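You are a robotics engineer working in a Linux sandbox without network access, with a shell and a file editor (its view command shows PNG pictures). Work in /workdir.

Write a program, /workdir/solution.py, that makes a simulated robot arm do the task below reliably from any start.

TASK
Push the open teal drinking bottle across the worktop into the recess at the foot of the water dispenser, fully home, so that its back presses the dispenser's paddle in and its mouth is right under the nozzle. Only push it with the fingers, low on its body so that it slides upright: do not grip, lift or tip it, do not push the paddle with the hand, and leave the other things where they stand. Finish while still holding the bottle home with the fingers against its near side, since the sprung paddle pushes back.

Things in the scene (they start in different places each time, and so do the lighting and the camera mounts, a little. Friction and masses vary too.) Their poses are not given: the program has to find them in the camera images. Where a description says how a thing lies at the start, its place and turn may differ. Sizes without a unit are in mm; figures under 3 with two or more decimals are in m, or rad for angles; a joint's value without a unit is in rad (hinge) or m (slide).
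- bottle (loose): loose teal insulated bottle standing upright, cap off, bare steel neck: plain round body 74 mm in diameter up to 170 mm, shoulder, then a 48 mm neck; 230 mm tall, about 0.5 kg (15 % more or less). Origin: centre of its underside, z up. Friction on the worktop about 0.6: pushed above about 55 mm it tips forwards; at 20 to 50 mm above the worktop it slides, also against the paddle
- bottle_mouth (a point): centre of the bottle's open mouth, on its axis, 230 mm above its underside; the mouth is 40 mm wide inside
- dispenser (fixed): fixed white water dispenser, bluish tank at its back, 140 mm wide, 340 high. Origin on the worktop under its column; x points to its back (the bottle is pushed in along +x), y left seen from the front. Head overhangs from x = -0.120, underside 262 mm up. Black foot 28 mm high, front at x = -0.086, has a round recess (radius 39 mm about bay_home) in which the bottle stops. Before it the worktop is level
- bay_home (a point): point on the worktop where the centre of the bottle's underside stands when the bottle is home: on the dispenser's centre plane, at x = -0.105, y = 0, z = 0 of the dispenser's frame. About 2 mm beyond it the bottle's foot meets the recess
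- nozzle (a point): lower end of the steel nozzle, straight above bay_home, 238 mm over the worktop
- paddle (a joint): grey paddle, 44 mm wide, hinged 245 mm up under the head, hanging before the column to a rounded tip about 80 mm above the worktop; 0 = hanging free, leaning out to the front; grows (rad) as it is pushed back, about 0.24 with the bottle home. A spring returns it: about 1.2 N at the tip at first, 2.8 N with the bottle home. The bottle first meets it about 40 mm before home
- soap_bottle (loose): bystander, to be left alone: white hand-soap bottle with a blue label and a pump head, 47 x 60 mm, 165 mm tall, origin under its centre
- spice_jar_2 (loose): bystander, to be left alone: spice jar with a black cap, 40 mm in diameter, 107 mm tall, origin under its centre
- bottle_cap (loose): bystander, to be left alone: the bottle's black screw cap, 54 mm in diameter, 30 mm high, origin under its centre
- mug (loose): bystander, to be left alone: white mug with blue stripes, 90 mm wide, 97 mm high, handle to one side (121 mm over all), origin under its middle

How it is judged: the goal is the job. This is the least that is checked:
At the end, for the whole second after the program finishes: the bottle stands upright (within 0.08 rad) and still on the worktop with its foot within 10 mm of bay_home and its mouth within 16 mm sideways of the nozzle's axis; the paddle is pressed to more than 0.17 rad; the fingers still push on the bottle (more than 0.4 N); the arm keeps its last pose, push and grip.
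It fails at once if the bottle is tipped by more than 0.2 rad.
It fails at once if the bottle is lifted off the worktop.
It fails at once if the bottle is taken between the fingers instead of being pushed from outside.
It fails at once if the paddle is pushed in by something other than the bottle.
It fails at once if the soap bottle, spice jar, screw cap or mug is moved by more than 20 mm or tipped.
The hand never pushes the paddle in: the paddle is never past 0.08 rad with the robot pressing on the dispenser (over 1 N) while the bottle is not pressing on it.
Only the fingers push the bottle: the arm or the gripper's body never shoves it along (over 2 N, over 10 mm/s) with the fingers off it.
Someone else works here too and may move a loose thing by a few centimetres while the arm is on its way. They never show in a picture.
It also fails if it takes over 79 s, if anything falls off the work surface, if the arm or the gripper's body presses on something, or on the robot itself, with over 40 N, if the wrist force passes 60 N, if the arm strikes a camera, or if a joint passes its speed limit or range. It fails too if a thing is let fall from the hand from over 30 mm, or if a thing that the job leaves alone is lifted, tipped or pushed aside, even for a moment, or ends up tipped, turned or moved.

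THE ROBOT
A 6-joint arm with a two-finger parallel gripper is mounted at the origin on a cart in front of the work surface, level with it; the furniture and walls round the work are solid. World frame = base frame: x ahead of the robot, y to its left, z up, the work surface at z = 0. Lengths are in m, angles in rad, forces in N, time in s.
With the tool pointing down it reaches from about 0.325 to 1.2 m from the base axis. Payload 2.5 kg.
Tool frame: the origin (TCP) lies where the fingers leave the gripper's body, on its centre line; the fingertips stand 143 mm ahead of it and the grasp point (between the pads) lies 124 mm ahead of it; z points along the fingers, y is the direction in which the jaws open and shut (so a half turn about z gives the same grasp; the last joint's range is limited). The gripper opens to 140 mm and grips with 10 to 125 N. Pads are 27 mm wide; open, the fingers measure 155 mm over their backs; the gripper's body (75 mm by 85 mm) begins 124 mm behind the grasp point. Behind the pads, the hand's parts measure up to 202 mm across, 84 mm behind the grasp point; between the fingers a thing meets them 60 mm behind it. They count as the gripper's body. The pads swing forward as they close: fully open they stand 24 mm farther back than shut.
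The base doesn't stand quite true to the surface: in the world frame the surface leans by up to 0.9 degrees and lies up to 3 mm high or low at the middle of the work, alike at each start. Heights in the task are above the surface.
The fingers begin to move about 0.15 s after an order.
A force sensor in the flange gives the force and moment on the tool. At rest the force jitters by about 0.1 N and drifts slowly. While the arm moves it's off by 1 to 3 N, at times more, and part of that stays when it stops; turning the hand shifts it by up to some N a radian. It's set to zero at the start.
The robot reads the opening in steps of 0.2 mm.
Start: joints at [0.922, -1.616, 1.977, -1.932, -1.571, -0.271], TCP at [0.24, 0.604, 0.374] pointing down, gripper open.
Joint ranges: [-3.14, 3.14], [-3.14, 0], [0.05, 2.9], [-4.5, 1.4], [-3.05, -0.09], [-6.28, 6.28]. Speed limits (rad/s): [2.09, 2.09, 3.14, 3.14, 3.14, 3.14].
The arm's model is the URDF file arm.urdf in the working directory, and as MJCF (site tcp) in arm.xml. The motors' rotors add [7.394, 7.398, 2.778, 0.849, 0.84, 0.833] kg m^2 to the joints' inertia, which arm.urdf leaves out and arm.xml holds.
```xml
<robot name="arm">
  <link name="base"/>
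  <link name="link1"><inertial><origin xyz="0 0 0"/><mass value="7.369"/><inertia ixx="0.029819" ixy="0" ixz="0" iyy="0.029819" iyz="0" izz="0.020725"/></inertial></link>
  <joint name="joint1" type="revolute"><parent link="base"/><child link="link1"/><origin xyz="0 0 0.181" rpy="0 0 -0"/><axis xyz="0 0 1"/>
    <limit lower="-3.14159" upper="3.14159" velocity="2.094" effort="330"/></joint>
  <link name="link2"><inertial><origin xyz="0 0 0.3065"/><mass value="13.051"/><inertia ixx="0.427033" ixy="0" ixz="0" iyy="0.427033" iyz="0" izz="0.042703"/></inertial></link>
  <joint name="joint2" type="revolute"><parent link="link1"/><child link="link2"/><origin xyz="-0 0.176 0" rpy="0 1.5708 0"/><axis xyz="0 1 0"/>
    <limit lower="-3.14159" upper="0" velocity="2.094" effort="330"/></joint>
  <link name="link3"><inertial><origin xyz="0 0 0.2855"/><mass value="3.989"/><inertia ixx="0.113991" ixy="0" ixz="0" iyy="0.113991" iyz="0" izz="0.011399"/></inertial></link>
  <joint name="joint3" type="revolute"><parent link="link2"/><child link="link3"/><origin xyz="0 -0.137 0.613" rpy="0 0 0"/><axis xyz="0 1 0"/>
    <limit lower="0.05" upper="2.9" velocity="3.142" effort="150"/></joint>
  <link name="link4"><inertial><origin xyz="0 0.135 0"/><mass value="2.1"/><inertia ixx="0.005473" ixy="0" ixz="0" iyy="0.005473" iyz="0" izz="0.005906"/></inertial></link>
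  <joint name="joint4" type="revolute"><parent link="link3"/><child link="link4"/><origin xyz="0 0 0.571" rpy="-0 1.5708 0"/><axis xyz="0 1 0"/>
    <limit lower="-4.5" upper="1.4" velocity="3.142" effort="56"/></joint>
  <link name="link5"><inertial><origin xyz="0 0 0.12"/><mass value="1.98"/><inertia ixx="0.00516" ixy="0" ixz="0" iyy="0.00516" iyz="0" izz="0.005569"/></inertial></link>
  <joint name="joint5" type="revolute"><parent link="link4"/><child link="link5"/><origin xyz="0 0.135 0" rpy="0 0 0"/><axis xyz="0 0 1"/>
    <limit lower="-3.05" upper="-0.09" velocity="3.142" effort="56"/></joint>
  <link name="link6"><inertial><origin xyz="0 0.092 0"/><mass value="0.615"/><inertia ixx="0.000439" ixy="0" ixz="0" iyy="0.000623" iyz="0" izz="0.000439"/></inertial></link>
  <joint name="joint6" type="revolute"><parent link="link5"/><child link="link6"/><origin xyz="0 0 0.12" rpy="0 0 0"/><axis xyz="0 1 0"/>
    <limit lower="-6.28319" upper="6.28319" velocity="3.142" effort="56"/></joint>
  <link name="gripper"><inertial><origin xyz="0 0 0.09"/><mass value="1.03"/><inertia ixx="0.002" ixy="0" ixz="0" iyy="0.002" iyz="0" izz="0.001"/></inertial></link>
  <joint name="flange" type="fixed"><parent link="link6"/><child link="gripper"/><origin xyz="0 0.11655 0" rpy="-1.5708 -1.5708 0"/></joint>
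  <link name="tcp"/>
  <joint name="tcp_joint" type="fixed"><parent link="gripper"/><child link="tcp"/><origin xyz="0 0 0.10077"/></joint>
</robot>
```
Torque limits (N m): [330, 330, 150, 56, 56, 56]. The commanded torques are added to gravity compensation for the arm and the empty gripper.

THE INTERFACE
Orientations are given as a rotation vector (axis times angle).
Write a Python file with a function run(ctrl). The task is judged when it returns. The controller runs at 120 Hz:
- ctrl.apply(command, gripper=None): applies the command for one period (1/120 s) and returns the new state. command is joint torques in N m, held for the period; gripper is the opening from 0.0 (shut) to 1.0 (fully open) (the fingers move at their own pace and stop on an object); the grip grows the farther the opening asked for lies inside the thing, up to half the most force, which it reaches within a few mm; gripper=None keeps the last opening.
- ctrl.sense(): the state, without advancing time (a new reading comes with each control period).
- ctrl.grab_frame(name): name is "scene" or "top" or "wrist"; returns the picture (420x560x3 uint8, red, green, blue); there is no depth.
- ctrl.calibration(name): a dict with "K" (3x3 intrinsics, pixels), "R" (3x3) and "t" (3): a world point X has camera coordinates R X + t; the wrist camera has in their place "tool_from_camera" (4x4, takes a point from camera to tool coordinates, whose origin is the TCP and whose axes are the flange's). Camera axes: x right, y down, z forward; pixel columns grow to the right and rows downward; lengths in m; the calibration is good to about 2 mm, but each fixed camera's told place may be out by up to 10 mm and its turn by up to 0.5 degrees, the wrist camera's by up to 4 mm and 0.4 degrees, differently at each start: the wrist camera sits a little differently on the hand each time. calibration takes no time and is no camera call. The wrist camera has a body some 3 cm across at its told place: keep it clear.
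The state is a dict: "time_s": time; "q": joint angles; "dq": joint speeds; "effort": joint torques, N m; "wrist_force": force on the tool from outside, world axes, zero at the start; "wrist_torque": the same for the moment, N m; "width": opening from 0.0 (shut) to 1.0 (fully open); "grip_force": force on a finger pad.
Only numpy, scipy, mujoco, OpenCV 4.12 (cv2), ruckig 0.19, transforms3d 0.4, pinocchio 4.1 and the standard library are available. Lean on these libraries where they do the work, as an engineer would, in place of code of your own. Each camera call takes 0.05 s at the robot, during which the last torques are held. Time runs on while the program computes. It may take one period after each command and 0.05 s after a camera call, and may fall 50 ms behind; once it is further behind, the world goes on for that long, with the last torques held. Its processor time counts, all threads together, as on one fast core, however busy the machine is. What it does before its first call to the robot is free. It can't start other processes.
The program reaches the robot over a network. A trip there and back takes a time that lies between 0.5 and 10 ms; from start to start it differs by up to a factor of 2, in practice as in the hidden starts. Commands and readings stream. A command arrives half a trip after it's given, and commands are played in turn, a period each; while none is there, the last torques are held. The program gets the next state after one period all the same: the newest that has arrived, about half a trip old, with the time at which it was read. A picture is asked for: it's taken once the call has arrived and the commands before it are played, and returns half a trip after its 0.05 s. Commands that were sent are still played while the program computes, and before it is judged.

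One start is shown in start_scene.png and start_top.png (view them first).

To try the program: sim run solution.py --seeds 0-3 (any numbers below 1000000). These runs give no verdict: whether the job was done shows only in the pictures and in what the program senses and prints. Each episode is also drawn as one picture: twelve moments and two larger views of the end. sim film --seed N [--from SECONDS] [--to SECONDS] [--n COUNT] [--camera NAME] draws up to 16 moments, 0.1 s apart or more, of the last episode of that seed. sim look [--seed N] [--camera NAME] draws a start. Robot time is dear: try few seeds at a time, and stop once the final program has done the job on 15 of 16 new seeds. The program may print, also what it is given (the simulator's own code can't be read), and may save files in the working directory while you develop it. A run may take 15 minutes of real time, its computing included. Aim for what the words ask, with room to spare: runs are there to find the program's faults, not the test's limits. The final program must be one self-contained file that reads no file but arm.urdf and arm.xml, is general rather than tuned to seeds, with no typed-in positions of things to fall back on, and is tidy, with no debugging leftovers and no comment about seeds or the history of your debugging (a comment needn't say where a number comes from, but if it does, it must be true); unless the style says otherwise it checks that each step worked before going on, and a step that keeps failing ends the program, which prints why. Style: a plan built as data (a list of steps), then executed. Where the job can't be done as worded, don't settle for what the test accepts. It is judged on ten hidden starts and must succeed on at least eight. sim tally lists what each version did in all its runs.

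View /workdir/start_scene.png

View /workdir/start_top.png

```bash
cd /workdir; ls -la; cat arm.xml; sim --help; nproc; python -V
```

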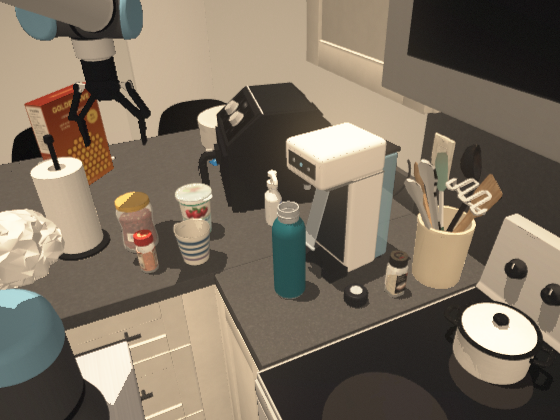

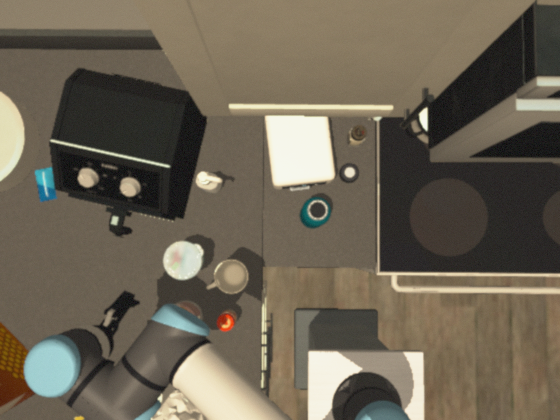

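```text
total 672
drwxr-xr-x  3 agent agent   4096 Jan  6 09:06 .
drwxr-xr-x 23 root  root    4096 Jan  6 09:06 ..
-rw-r--r--  1 agent agent   2862 Jan  1  1970 arm.urdf
-rw-r--r--  1 agent agent   1916 Jan  1  1970 arm.xml
drwxr-xr-x  2 agent agent   4096 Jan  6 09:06 pics
-rw-r--r--  1 agent agent 312484 Jan  1  1970 start_scene.png
-rw-r--r--  1 agent agent 351903 Jan  1  1970 start_top.png
<mujoco model="arm">
  <compiler angle="radian" eulerseq="XYZ"/>
  <worldbody>
    <body name="link1" pos="0 0 0.181" euler="0 0 -0">
      <joint name="joint1" axis="0 0 1" range="-3.14159 3.14159" armature="7.39"/>
      <inertial pos="0 0 0" mass="7.369" fullinertia="0.029819 0.029819 0.020725 0 0 0"/>
      <body name="link2" pos="-0 0.176 0" euler="0 1.5708 0">
        <joint name="joint2" axis="0 1 0" range="-3.14159 0" armature="7.4"/>
        <inertial pos="0 0 0.3065" mass="13.051" fullinertia="0.427033 0.427033 0.042703 0 0 0"/>
        <body name="link3" pos="0 -0.137 0.613" euler="0 0 0">
          <joint name="joint3" axis="0 1 0" range="0.05 2.9" armature="2.78"/>
          <inertial pos="0 0 0.2855" mass="3.989" fullinertia="0.113991 0.113991 0.011399 0 0 0"/>
          <body name="link4" pos="0 0 0.571" euler="-0 1.5708 0">
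            <joint name="joint4" axis="0 1 0" range="-4.5 1.4" armature="0.849"/>
            <inertial pos="0 0.135 0" mass="2.1" fullinertia="0.005473 0.005473 0.005906 0 0 0"/>
            <body name="link5" pos="0 0.135 0" euler="0 0 0">
              <joint name="joint5" axis="0 0 1" range="-3.05 -0.09" armature="0.84"/>
              <inertial pos="0 0 0.12" mass="1.98" fullinertia="0.00516 0.00516 0.005569 0 0 0"/>
              <body name="link6" pos="0 0 0.12" euler="0 0 0">
                <joint name="joint6" axis="0 1 0" range="-6.28319 6.28319" armature="0.833"/>
                <inertial pos="0 0.092 0" mass="0.615" fullinertia="0.000439 0.000623 0.000439 0 0 0"/>
                <body name="gripper" pos="0 0.11655 0" euler="-1.5708 -1.5708 0">
                  <inertial pos="0 0 0.090" mass="1.03" diaginertia="0.002 0.002 0.001"/>
                  <site name="tcp" pos="0 0 0.10077"/>
                </body>
              </body>
            </body>
          </body>
        </body>
      </body>
    </body>
  </worldbody>
</mujoco>usage: sim [-h] {run,look,film,tally} ...

positional arguments:
  {run,look,film,tally}

options:
  -h, --help            show this help message and exit
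4
Python 3.13.15
```

```bash
cd /workdir; sim look -h; sim run -h; sim film -h; for s in 1 2 3 4 5 6; do sim look --seed $s; done; ls pics; sim tally
```

```text
usage: sim look [-h] [--seed SEED] [--camera CAMERA]

options:
  -h, --help       show this help message and exit
  --seed SEED
  --camera CAMERA
usage: sim run [-h] [--seeds SEEDS] [--film] program

positional arguments:
  program

options:
  -h, --help     show this help message and exit
  --seeds SEEDS
  --film
usage: sim film [-h] [--seed SEED] [--from START] [--to STOP] [--n N]
                [--camera CAMERA]

options:
  -h, --help       show this help message and exit
  --seed SEED
  --from START
  --to STOP
  --n N
  --camera CAMERA
picture: /workdir/pics/look_1.png
picture: /workdir/pics/look_2.png
picture: /workdir/pics/look_3.png
picture: /workdir/pics/look_4.png
picture: /workdir/pics/look_5.png
picture: /workdir/pics/look_6.png
look_1.png
look_2.png
look_3.png
look_4.png
look_5.png
look_6.png
no runs yet
```

```bash
cd /workdir; python -c "
import cv2
for s in range(1,7): print(cv2.imread(f'pics/look_{s}.png').shape)"
```

View /workdir/pics/look_1.png

```text
(420, 560, 3)
(420, 560, 3)
(420, 560, 3)
(420, 560, 3)
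(420, 560, 3)
(420, 560, 3)
```

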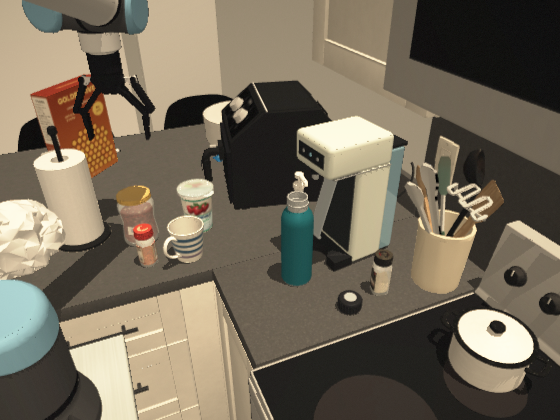

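```bash
cd /workdir; mkdir -p dev; for s in 1 2 3 4 5 6 7 8 9; do for c in scene top; do sim look --seed $s --camera $c >/tmp/o; cp $(cut -d' ' -f2 /tmp/o) dev/l_${c}_$s.png; done; done; sim look --seed 1 --camera wrist; python -c "
import cv2,numpy as np
for c in ['scene','top']:
  im=[cv2.imread(f'dev/l_{c}_{s}.png') for s in range(1,10)]
  cv2.imwrite(f'dev/m_{c}.png',np.vstack([np.hstack(im[i:i+3]) for i in (0,3,6)]))"; ls pics
```

View /workdir/dev/m_scene.png

View /workdir/dev/m_top.png

```text
picture: /workdir/pics/look_25.png
look_1.png
look_10.png
look_11.png
look_12.png
look_13.png
look_14.png
look_15.png
look_16.png
look_17.png
look_18.png
look_19.png
look_2.png
look_20.png
look_21.png
look_22.png
look_23.png
look_24.png
look_25.png
look_3.png
look_4.png
look_5.png
look_6.png
look_7.png
look_8.png
look_9.png
```

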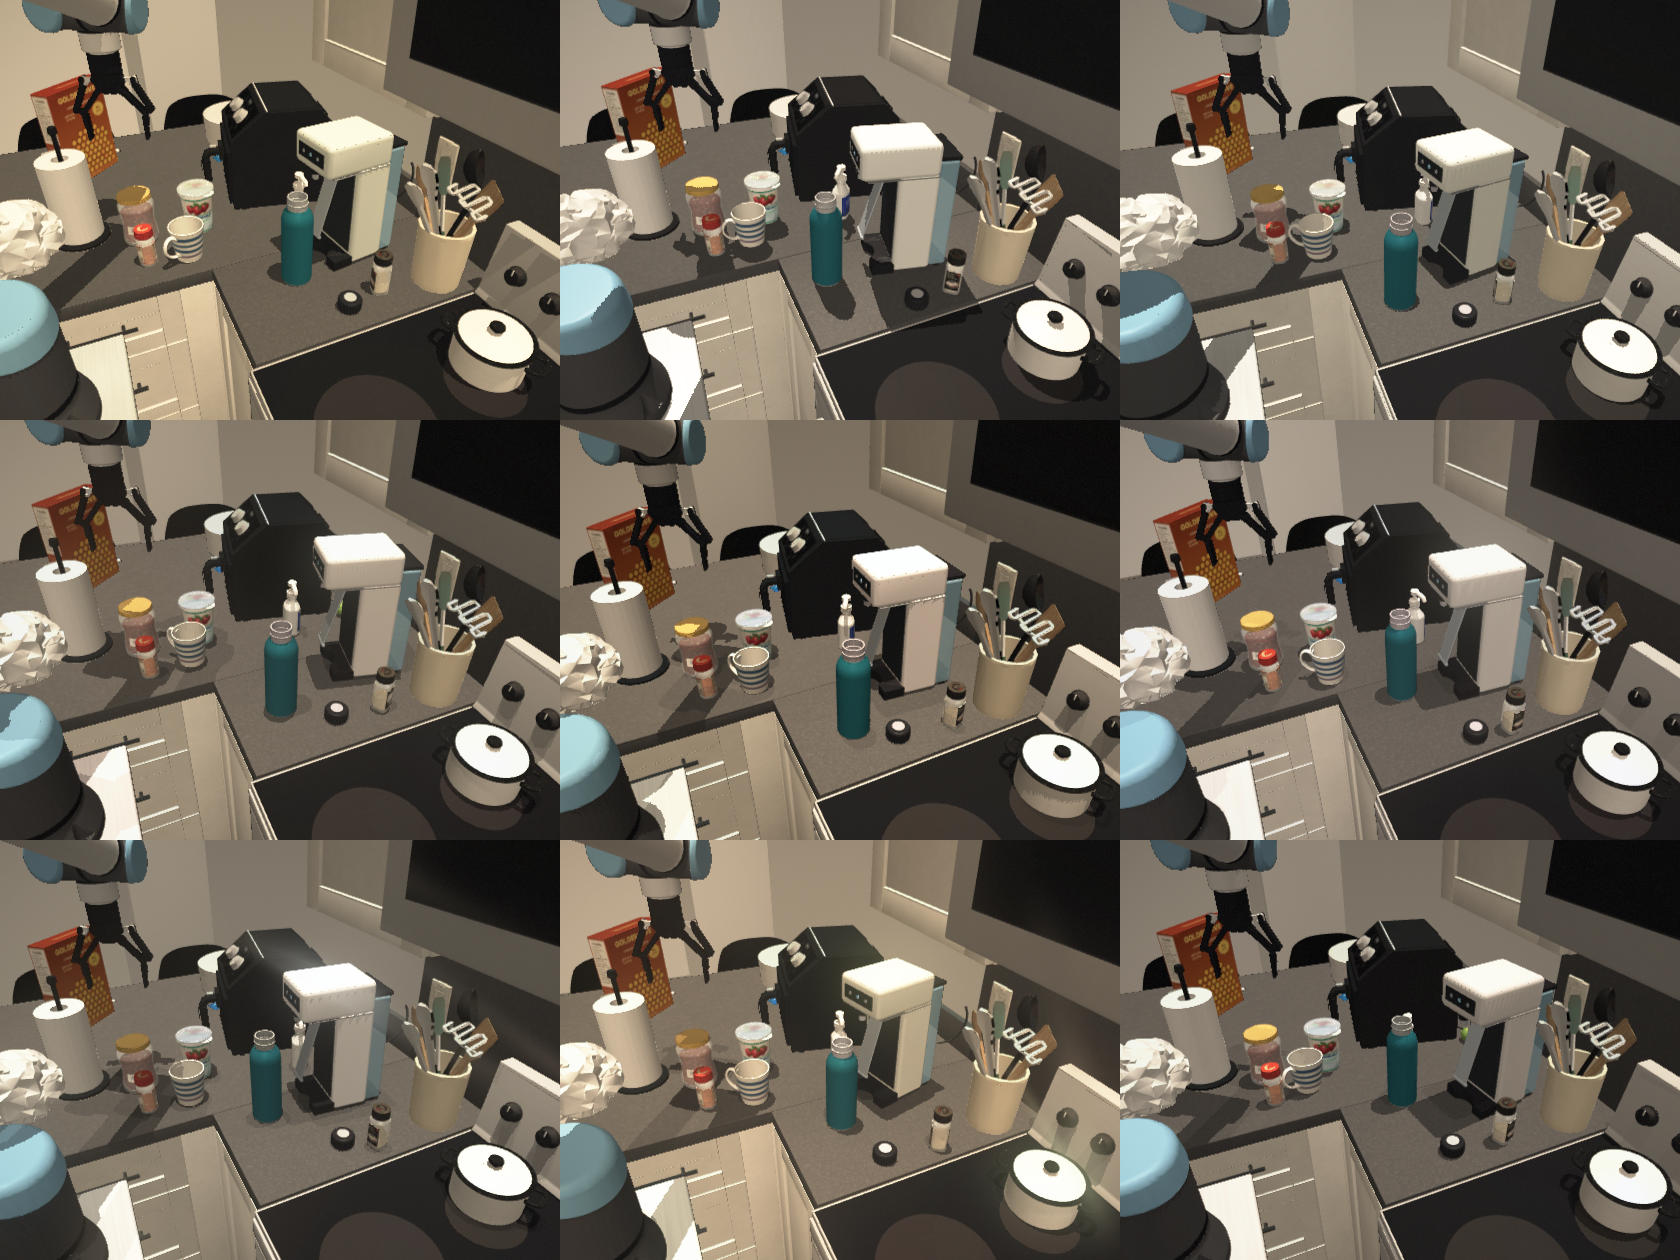

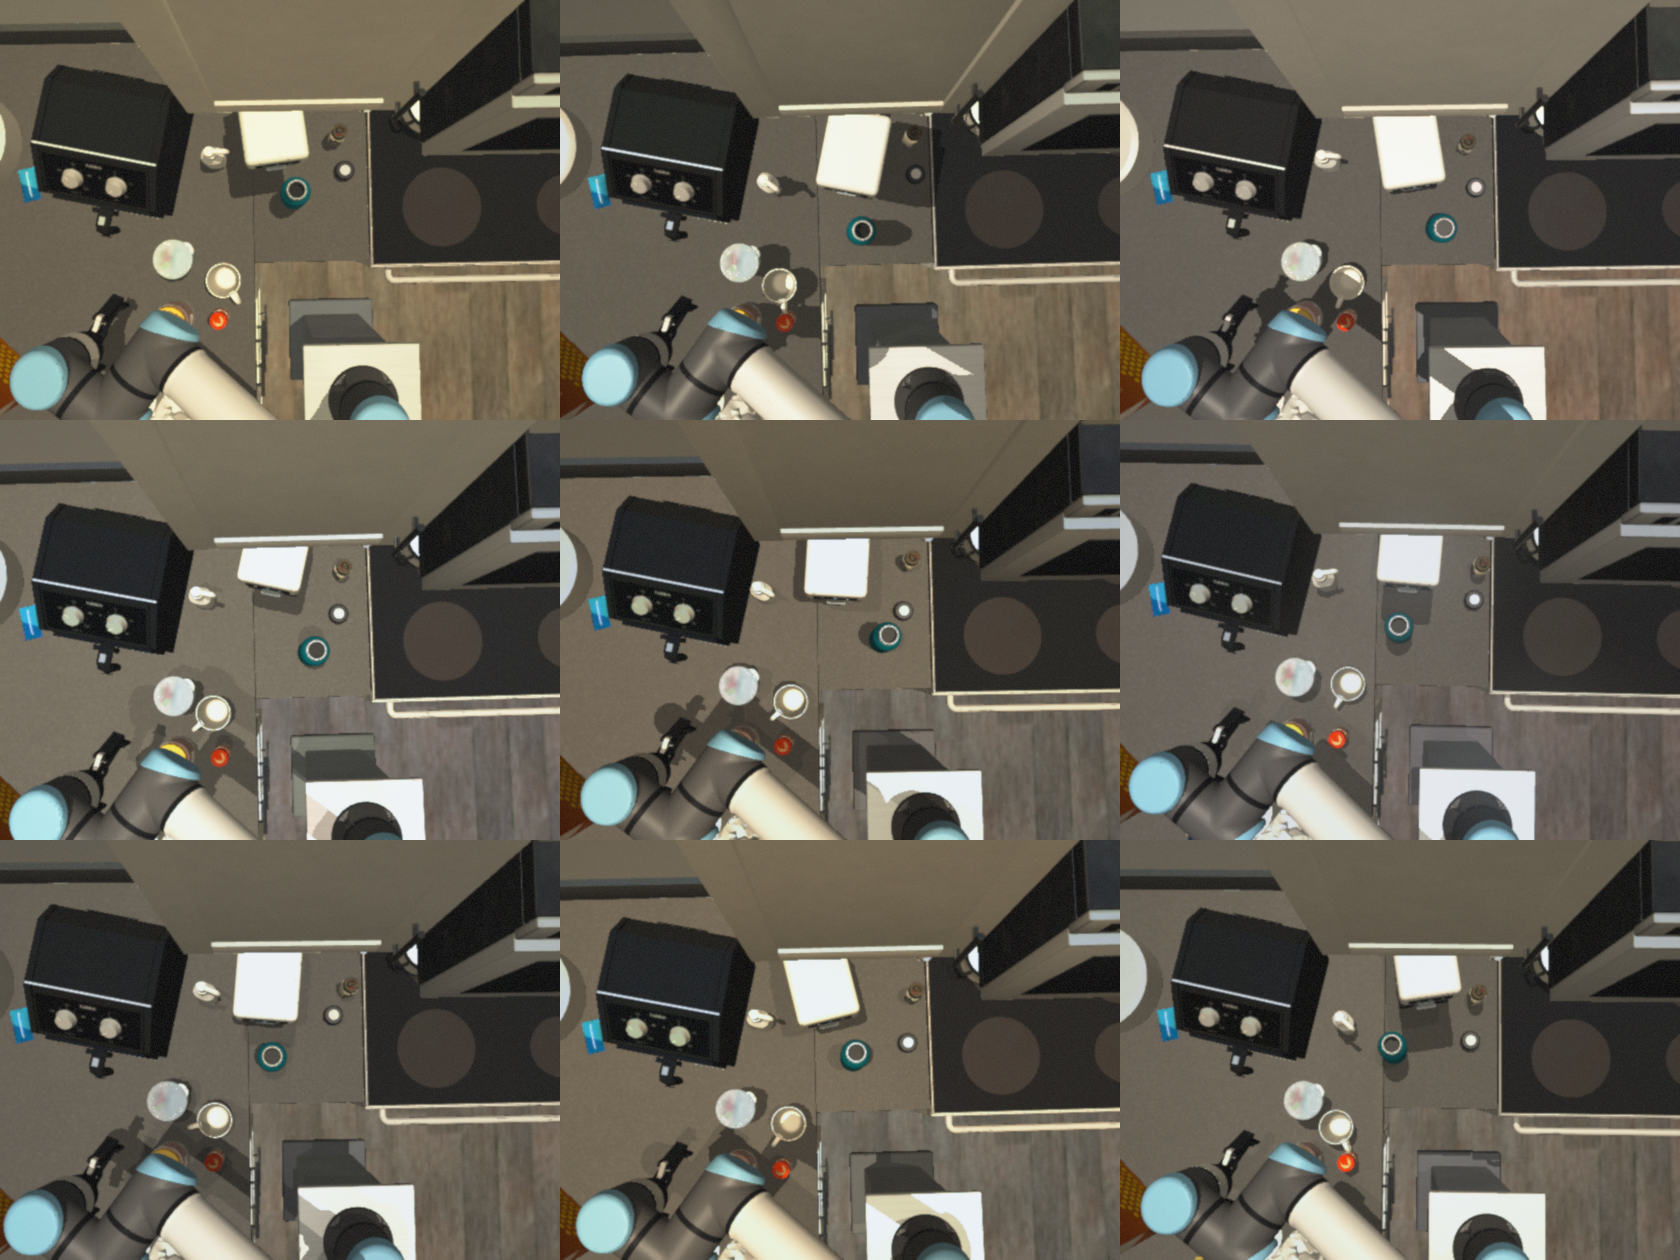

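```bash
cd /workdir; cat > dev/p0.py <<'E'
import numpy as np, pickle, time
def run(ctrl):
    s=ctrl.sense(); print(s)
    d={}
    for c in ['scene','top','wrist']:
        d[c]=(ctrl.grab_frame(c),ctrl.calibration(c)); print(c,d[c][1])
    d['s']=ctrl.sense()
    pickle.dump(d,open(f'/workdir/dev/d0_{time.time():.2f}.pkl','wb'))
E
sim run dev/p0.py --seeds 1-2; ls dev
```

View /workdir/pics/look_25.png

```text
seed 1: ran (1.46 s)
  peaks (forces smoothed over 0.04 s; joint_speed as a share of its limit): {'wrist_N': 0.44, 'joint_speed': 0.0}
  printed:
    {'time_s': 0.0, 'q': array([ 0.92199925, -1.61592881,  1.97830579, -1.93161623, -1.57079815,
           -0.27099505]), 'dq': array([-0.00040862,  0.00042551, -0.00188146, -0.00010045,  0.00235955,
            0.00182017]), 'effort': array([ 3.21084824e-01, -4.02595375e+01, -4.46252523e+01, -4.28821790e+00,
            4.75746502e-02,  3.29970785e-02]), 'wrist_force': array([0., 0., 0.]), 'wrist_torque': array([0.00794714, 0.00529779, 0.00299457]), 'grip_force': 0.0, 'width': 0.9998142857142858}
    scene {'K': array([[446.83759542,   0.        , 283.37723919],
           [  0.        , 446.83759542, 213.27484926],
           [  0.        ,   0.        ,   1.        ]]), 'R': array([[ 0.91883857, -0.39460761,  0.0045309 ],
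           [-0.20777956, -0.49350918, -0.84455689],
           [ 0.33550461,  0.77507002, -0.53544666]]), 't': array([-0.41866904,  0.36331034,  0.77083949])}
    top {'K': array([[531.04181225,   0.        , 280.57915212],
           [  0.        , 531.04181225, 210.43762538],
           [  0.        ,   0.        ,   1.        ]]), 'R': array([[-0.01918976, -0.99979405,  0.0066039 ],
           [-0.99890281,  0.0188896 , -0.04285274],
           [ 0.04271917, -0.00741899, -0.99905957]]), 't': array([0.23667869, 0.5100393 , 1.44824255])}
    wrist {'K': array([[353.65974244,   0.        , 288.68562139],
           [  0.        , 353.65974244, 208.10097277],
           [  0.        ,   0.        ,   1.        ]]), 'tool_from_camera': array([[ 8.13614817e-04, -9.80575236e-01, -1.96141643e-01,
             6.46072329e-02],
           [ 9.99999654e-01,  8.31753080e-04, -1.01046221e-05,
             2.39416629e-02],
           [ 1.73049758e-04, -1.96141567e-01,  9.80575574e-01,
            -8.13218508e-02],
           [ 0.00000000e+00,  0.00000000e+00,  0.00000000e+00,
             1.00000000e+00]])}
seed 2: ran (1.47 s)
  peaks (forces smoothed over 0.04 s; joint_speed as a share of its limit): {'wrist_N': 0.44, 'joint_speed': 0.0}
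  printed:
    {'time_s': 0.0, 'q': array([ 0.92201247, -1.61592848,  1.97831211, -1.93160737, -1.57080884,
           -0.27098717]), 'dq': array([-0.00067901, -0.00092823,  0.00134889,  0.0007721 ,  0.00130894,
           -0.00166602]), 'effort': array([ 3.13545261e-01, -4.02907010e+01, -4.46441316e+01, -4.29417297e+00,
            1.17154654e-02, -2.53918327e-02]), 'wrist_force': array([0., 0., 0.]), 'wrist_torque': array([-0.000122  ,  0.00115455,  0.00087064]), 'grip_force': 0.0, 'width': 0.9998142857142858}
    scene {'K': array([[446.83759542,   0.        , 283.37723919],
           [  0.        , 446.83759542, 213.27484926],
           [  0.        ,   0.        ,   1.        ]]), 'R': array([[ 0.92288365, -0.38494698,  0.01007972],
           [-0.20088657, -0.50361326, -0.84024894],
           [ 0.32852757,  0.77342712, -0.54210711]]), 't': array([-0.40226454,  0.34455629,  0.79988165])}
    top {'K': array([[531.04181225,   0.        , 280.57915212],
           [  0.        , 531.04181225, 210.43762538],
           [  0.        ,   0.        ,   1.        ]]), 'R': array([[-3.00225654e-02, -9.99546402e-01, -2.37384451e-03],
           [-9.97335968e-01,  3.01139593e-02, -6.64388209e-02],
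           [ 6.64801703e-02,  3.72856669e-04, -9.97787677e-01]]), 't': array([0.24514078, 0.53338032, 1.4677153 ])}
    wrist {'K': array([[353.65974244,   0.        , 288.68562139],
           [  0.        , 353.65974244, 208.10097277],
           [  0.        ,   0.        ,   1.        ]]), 'tool_from_camera': array([[ 8.13614817e-04, -9.80575236e-01, -1.96141643e-01,
             6.46089828e-02],
           [ 9.99999654e-01,  8.31753080e-04, -1.01046221e-05,
             2.39463399e-02],
           [ 1.73049758e-04, -1.96141567e-01,  9.80575574e-01,
            -8.13220695e-02],
           [ 0.00000000e+00,  0.00000000e+00,  0.00000000e+00,
             1.00000000e+00]])}
2 run
d0_1799226759.31.pkl
d0_1799226760.20.pkl
l_scene_1.png
l_scene_2.png
l_scene_3.png
l_scene_4.png
l_scene_5.png
l_scene_6.png
l_scene_7.png
l_scene_8.png
l_scene_9.png
l_top_1.png
l_top_2.png
l_top_3.png
l_top_4.png
l_top_5.png
l_top_6.png
l_top_7.png
l_top_8.png
l_top_9.png
m_scene.png
m_top.png
p0.py
```

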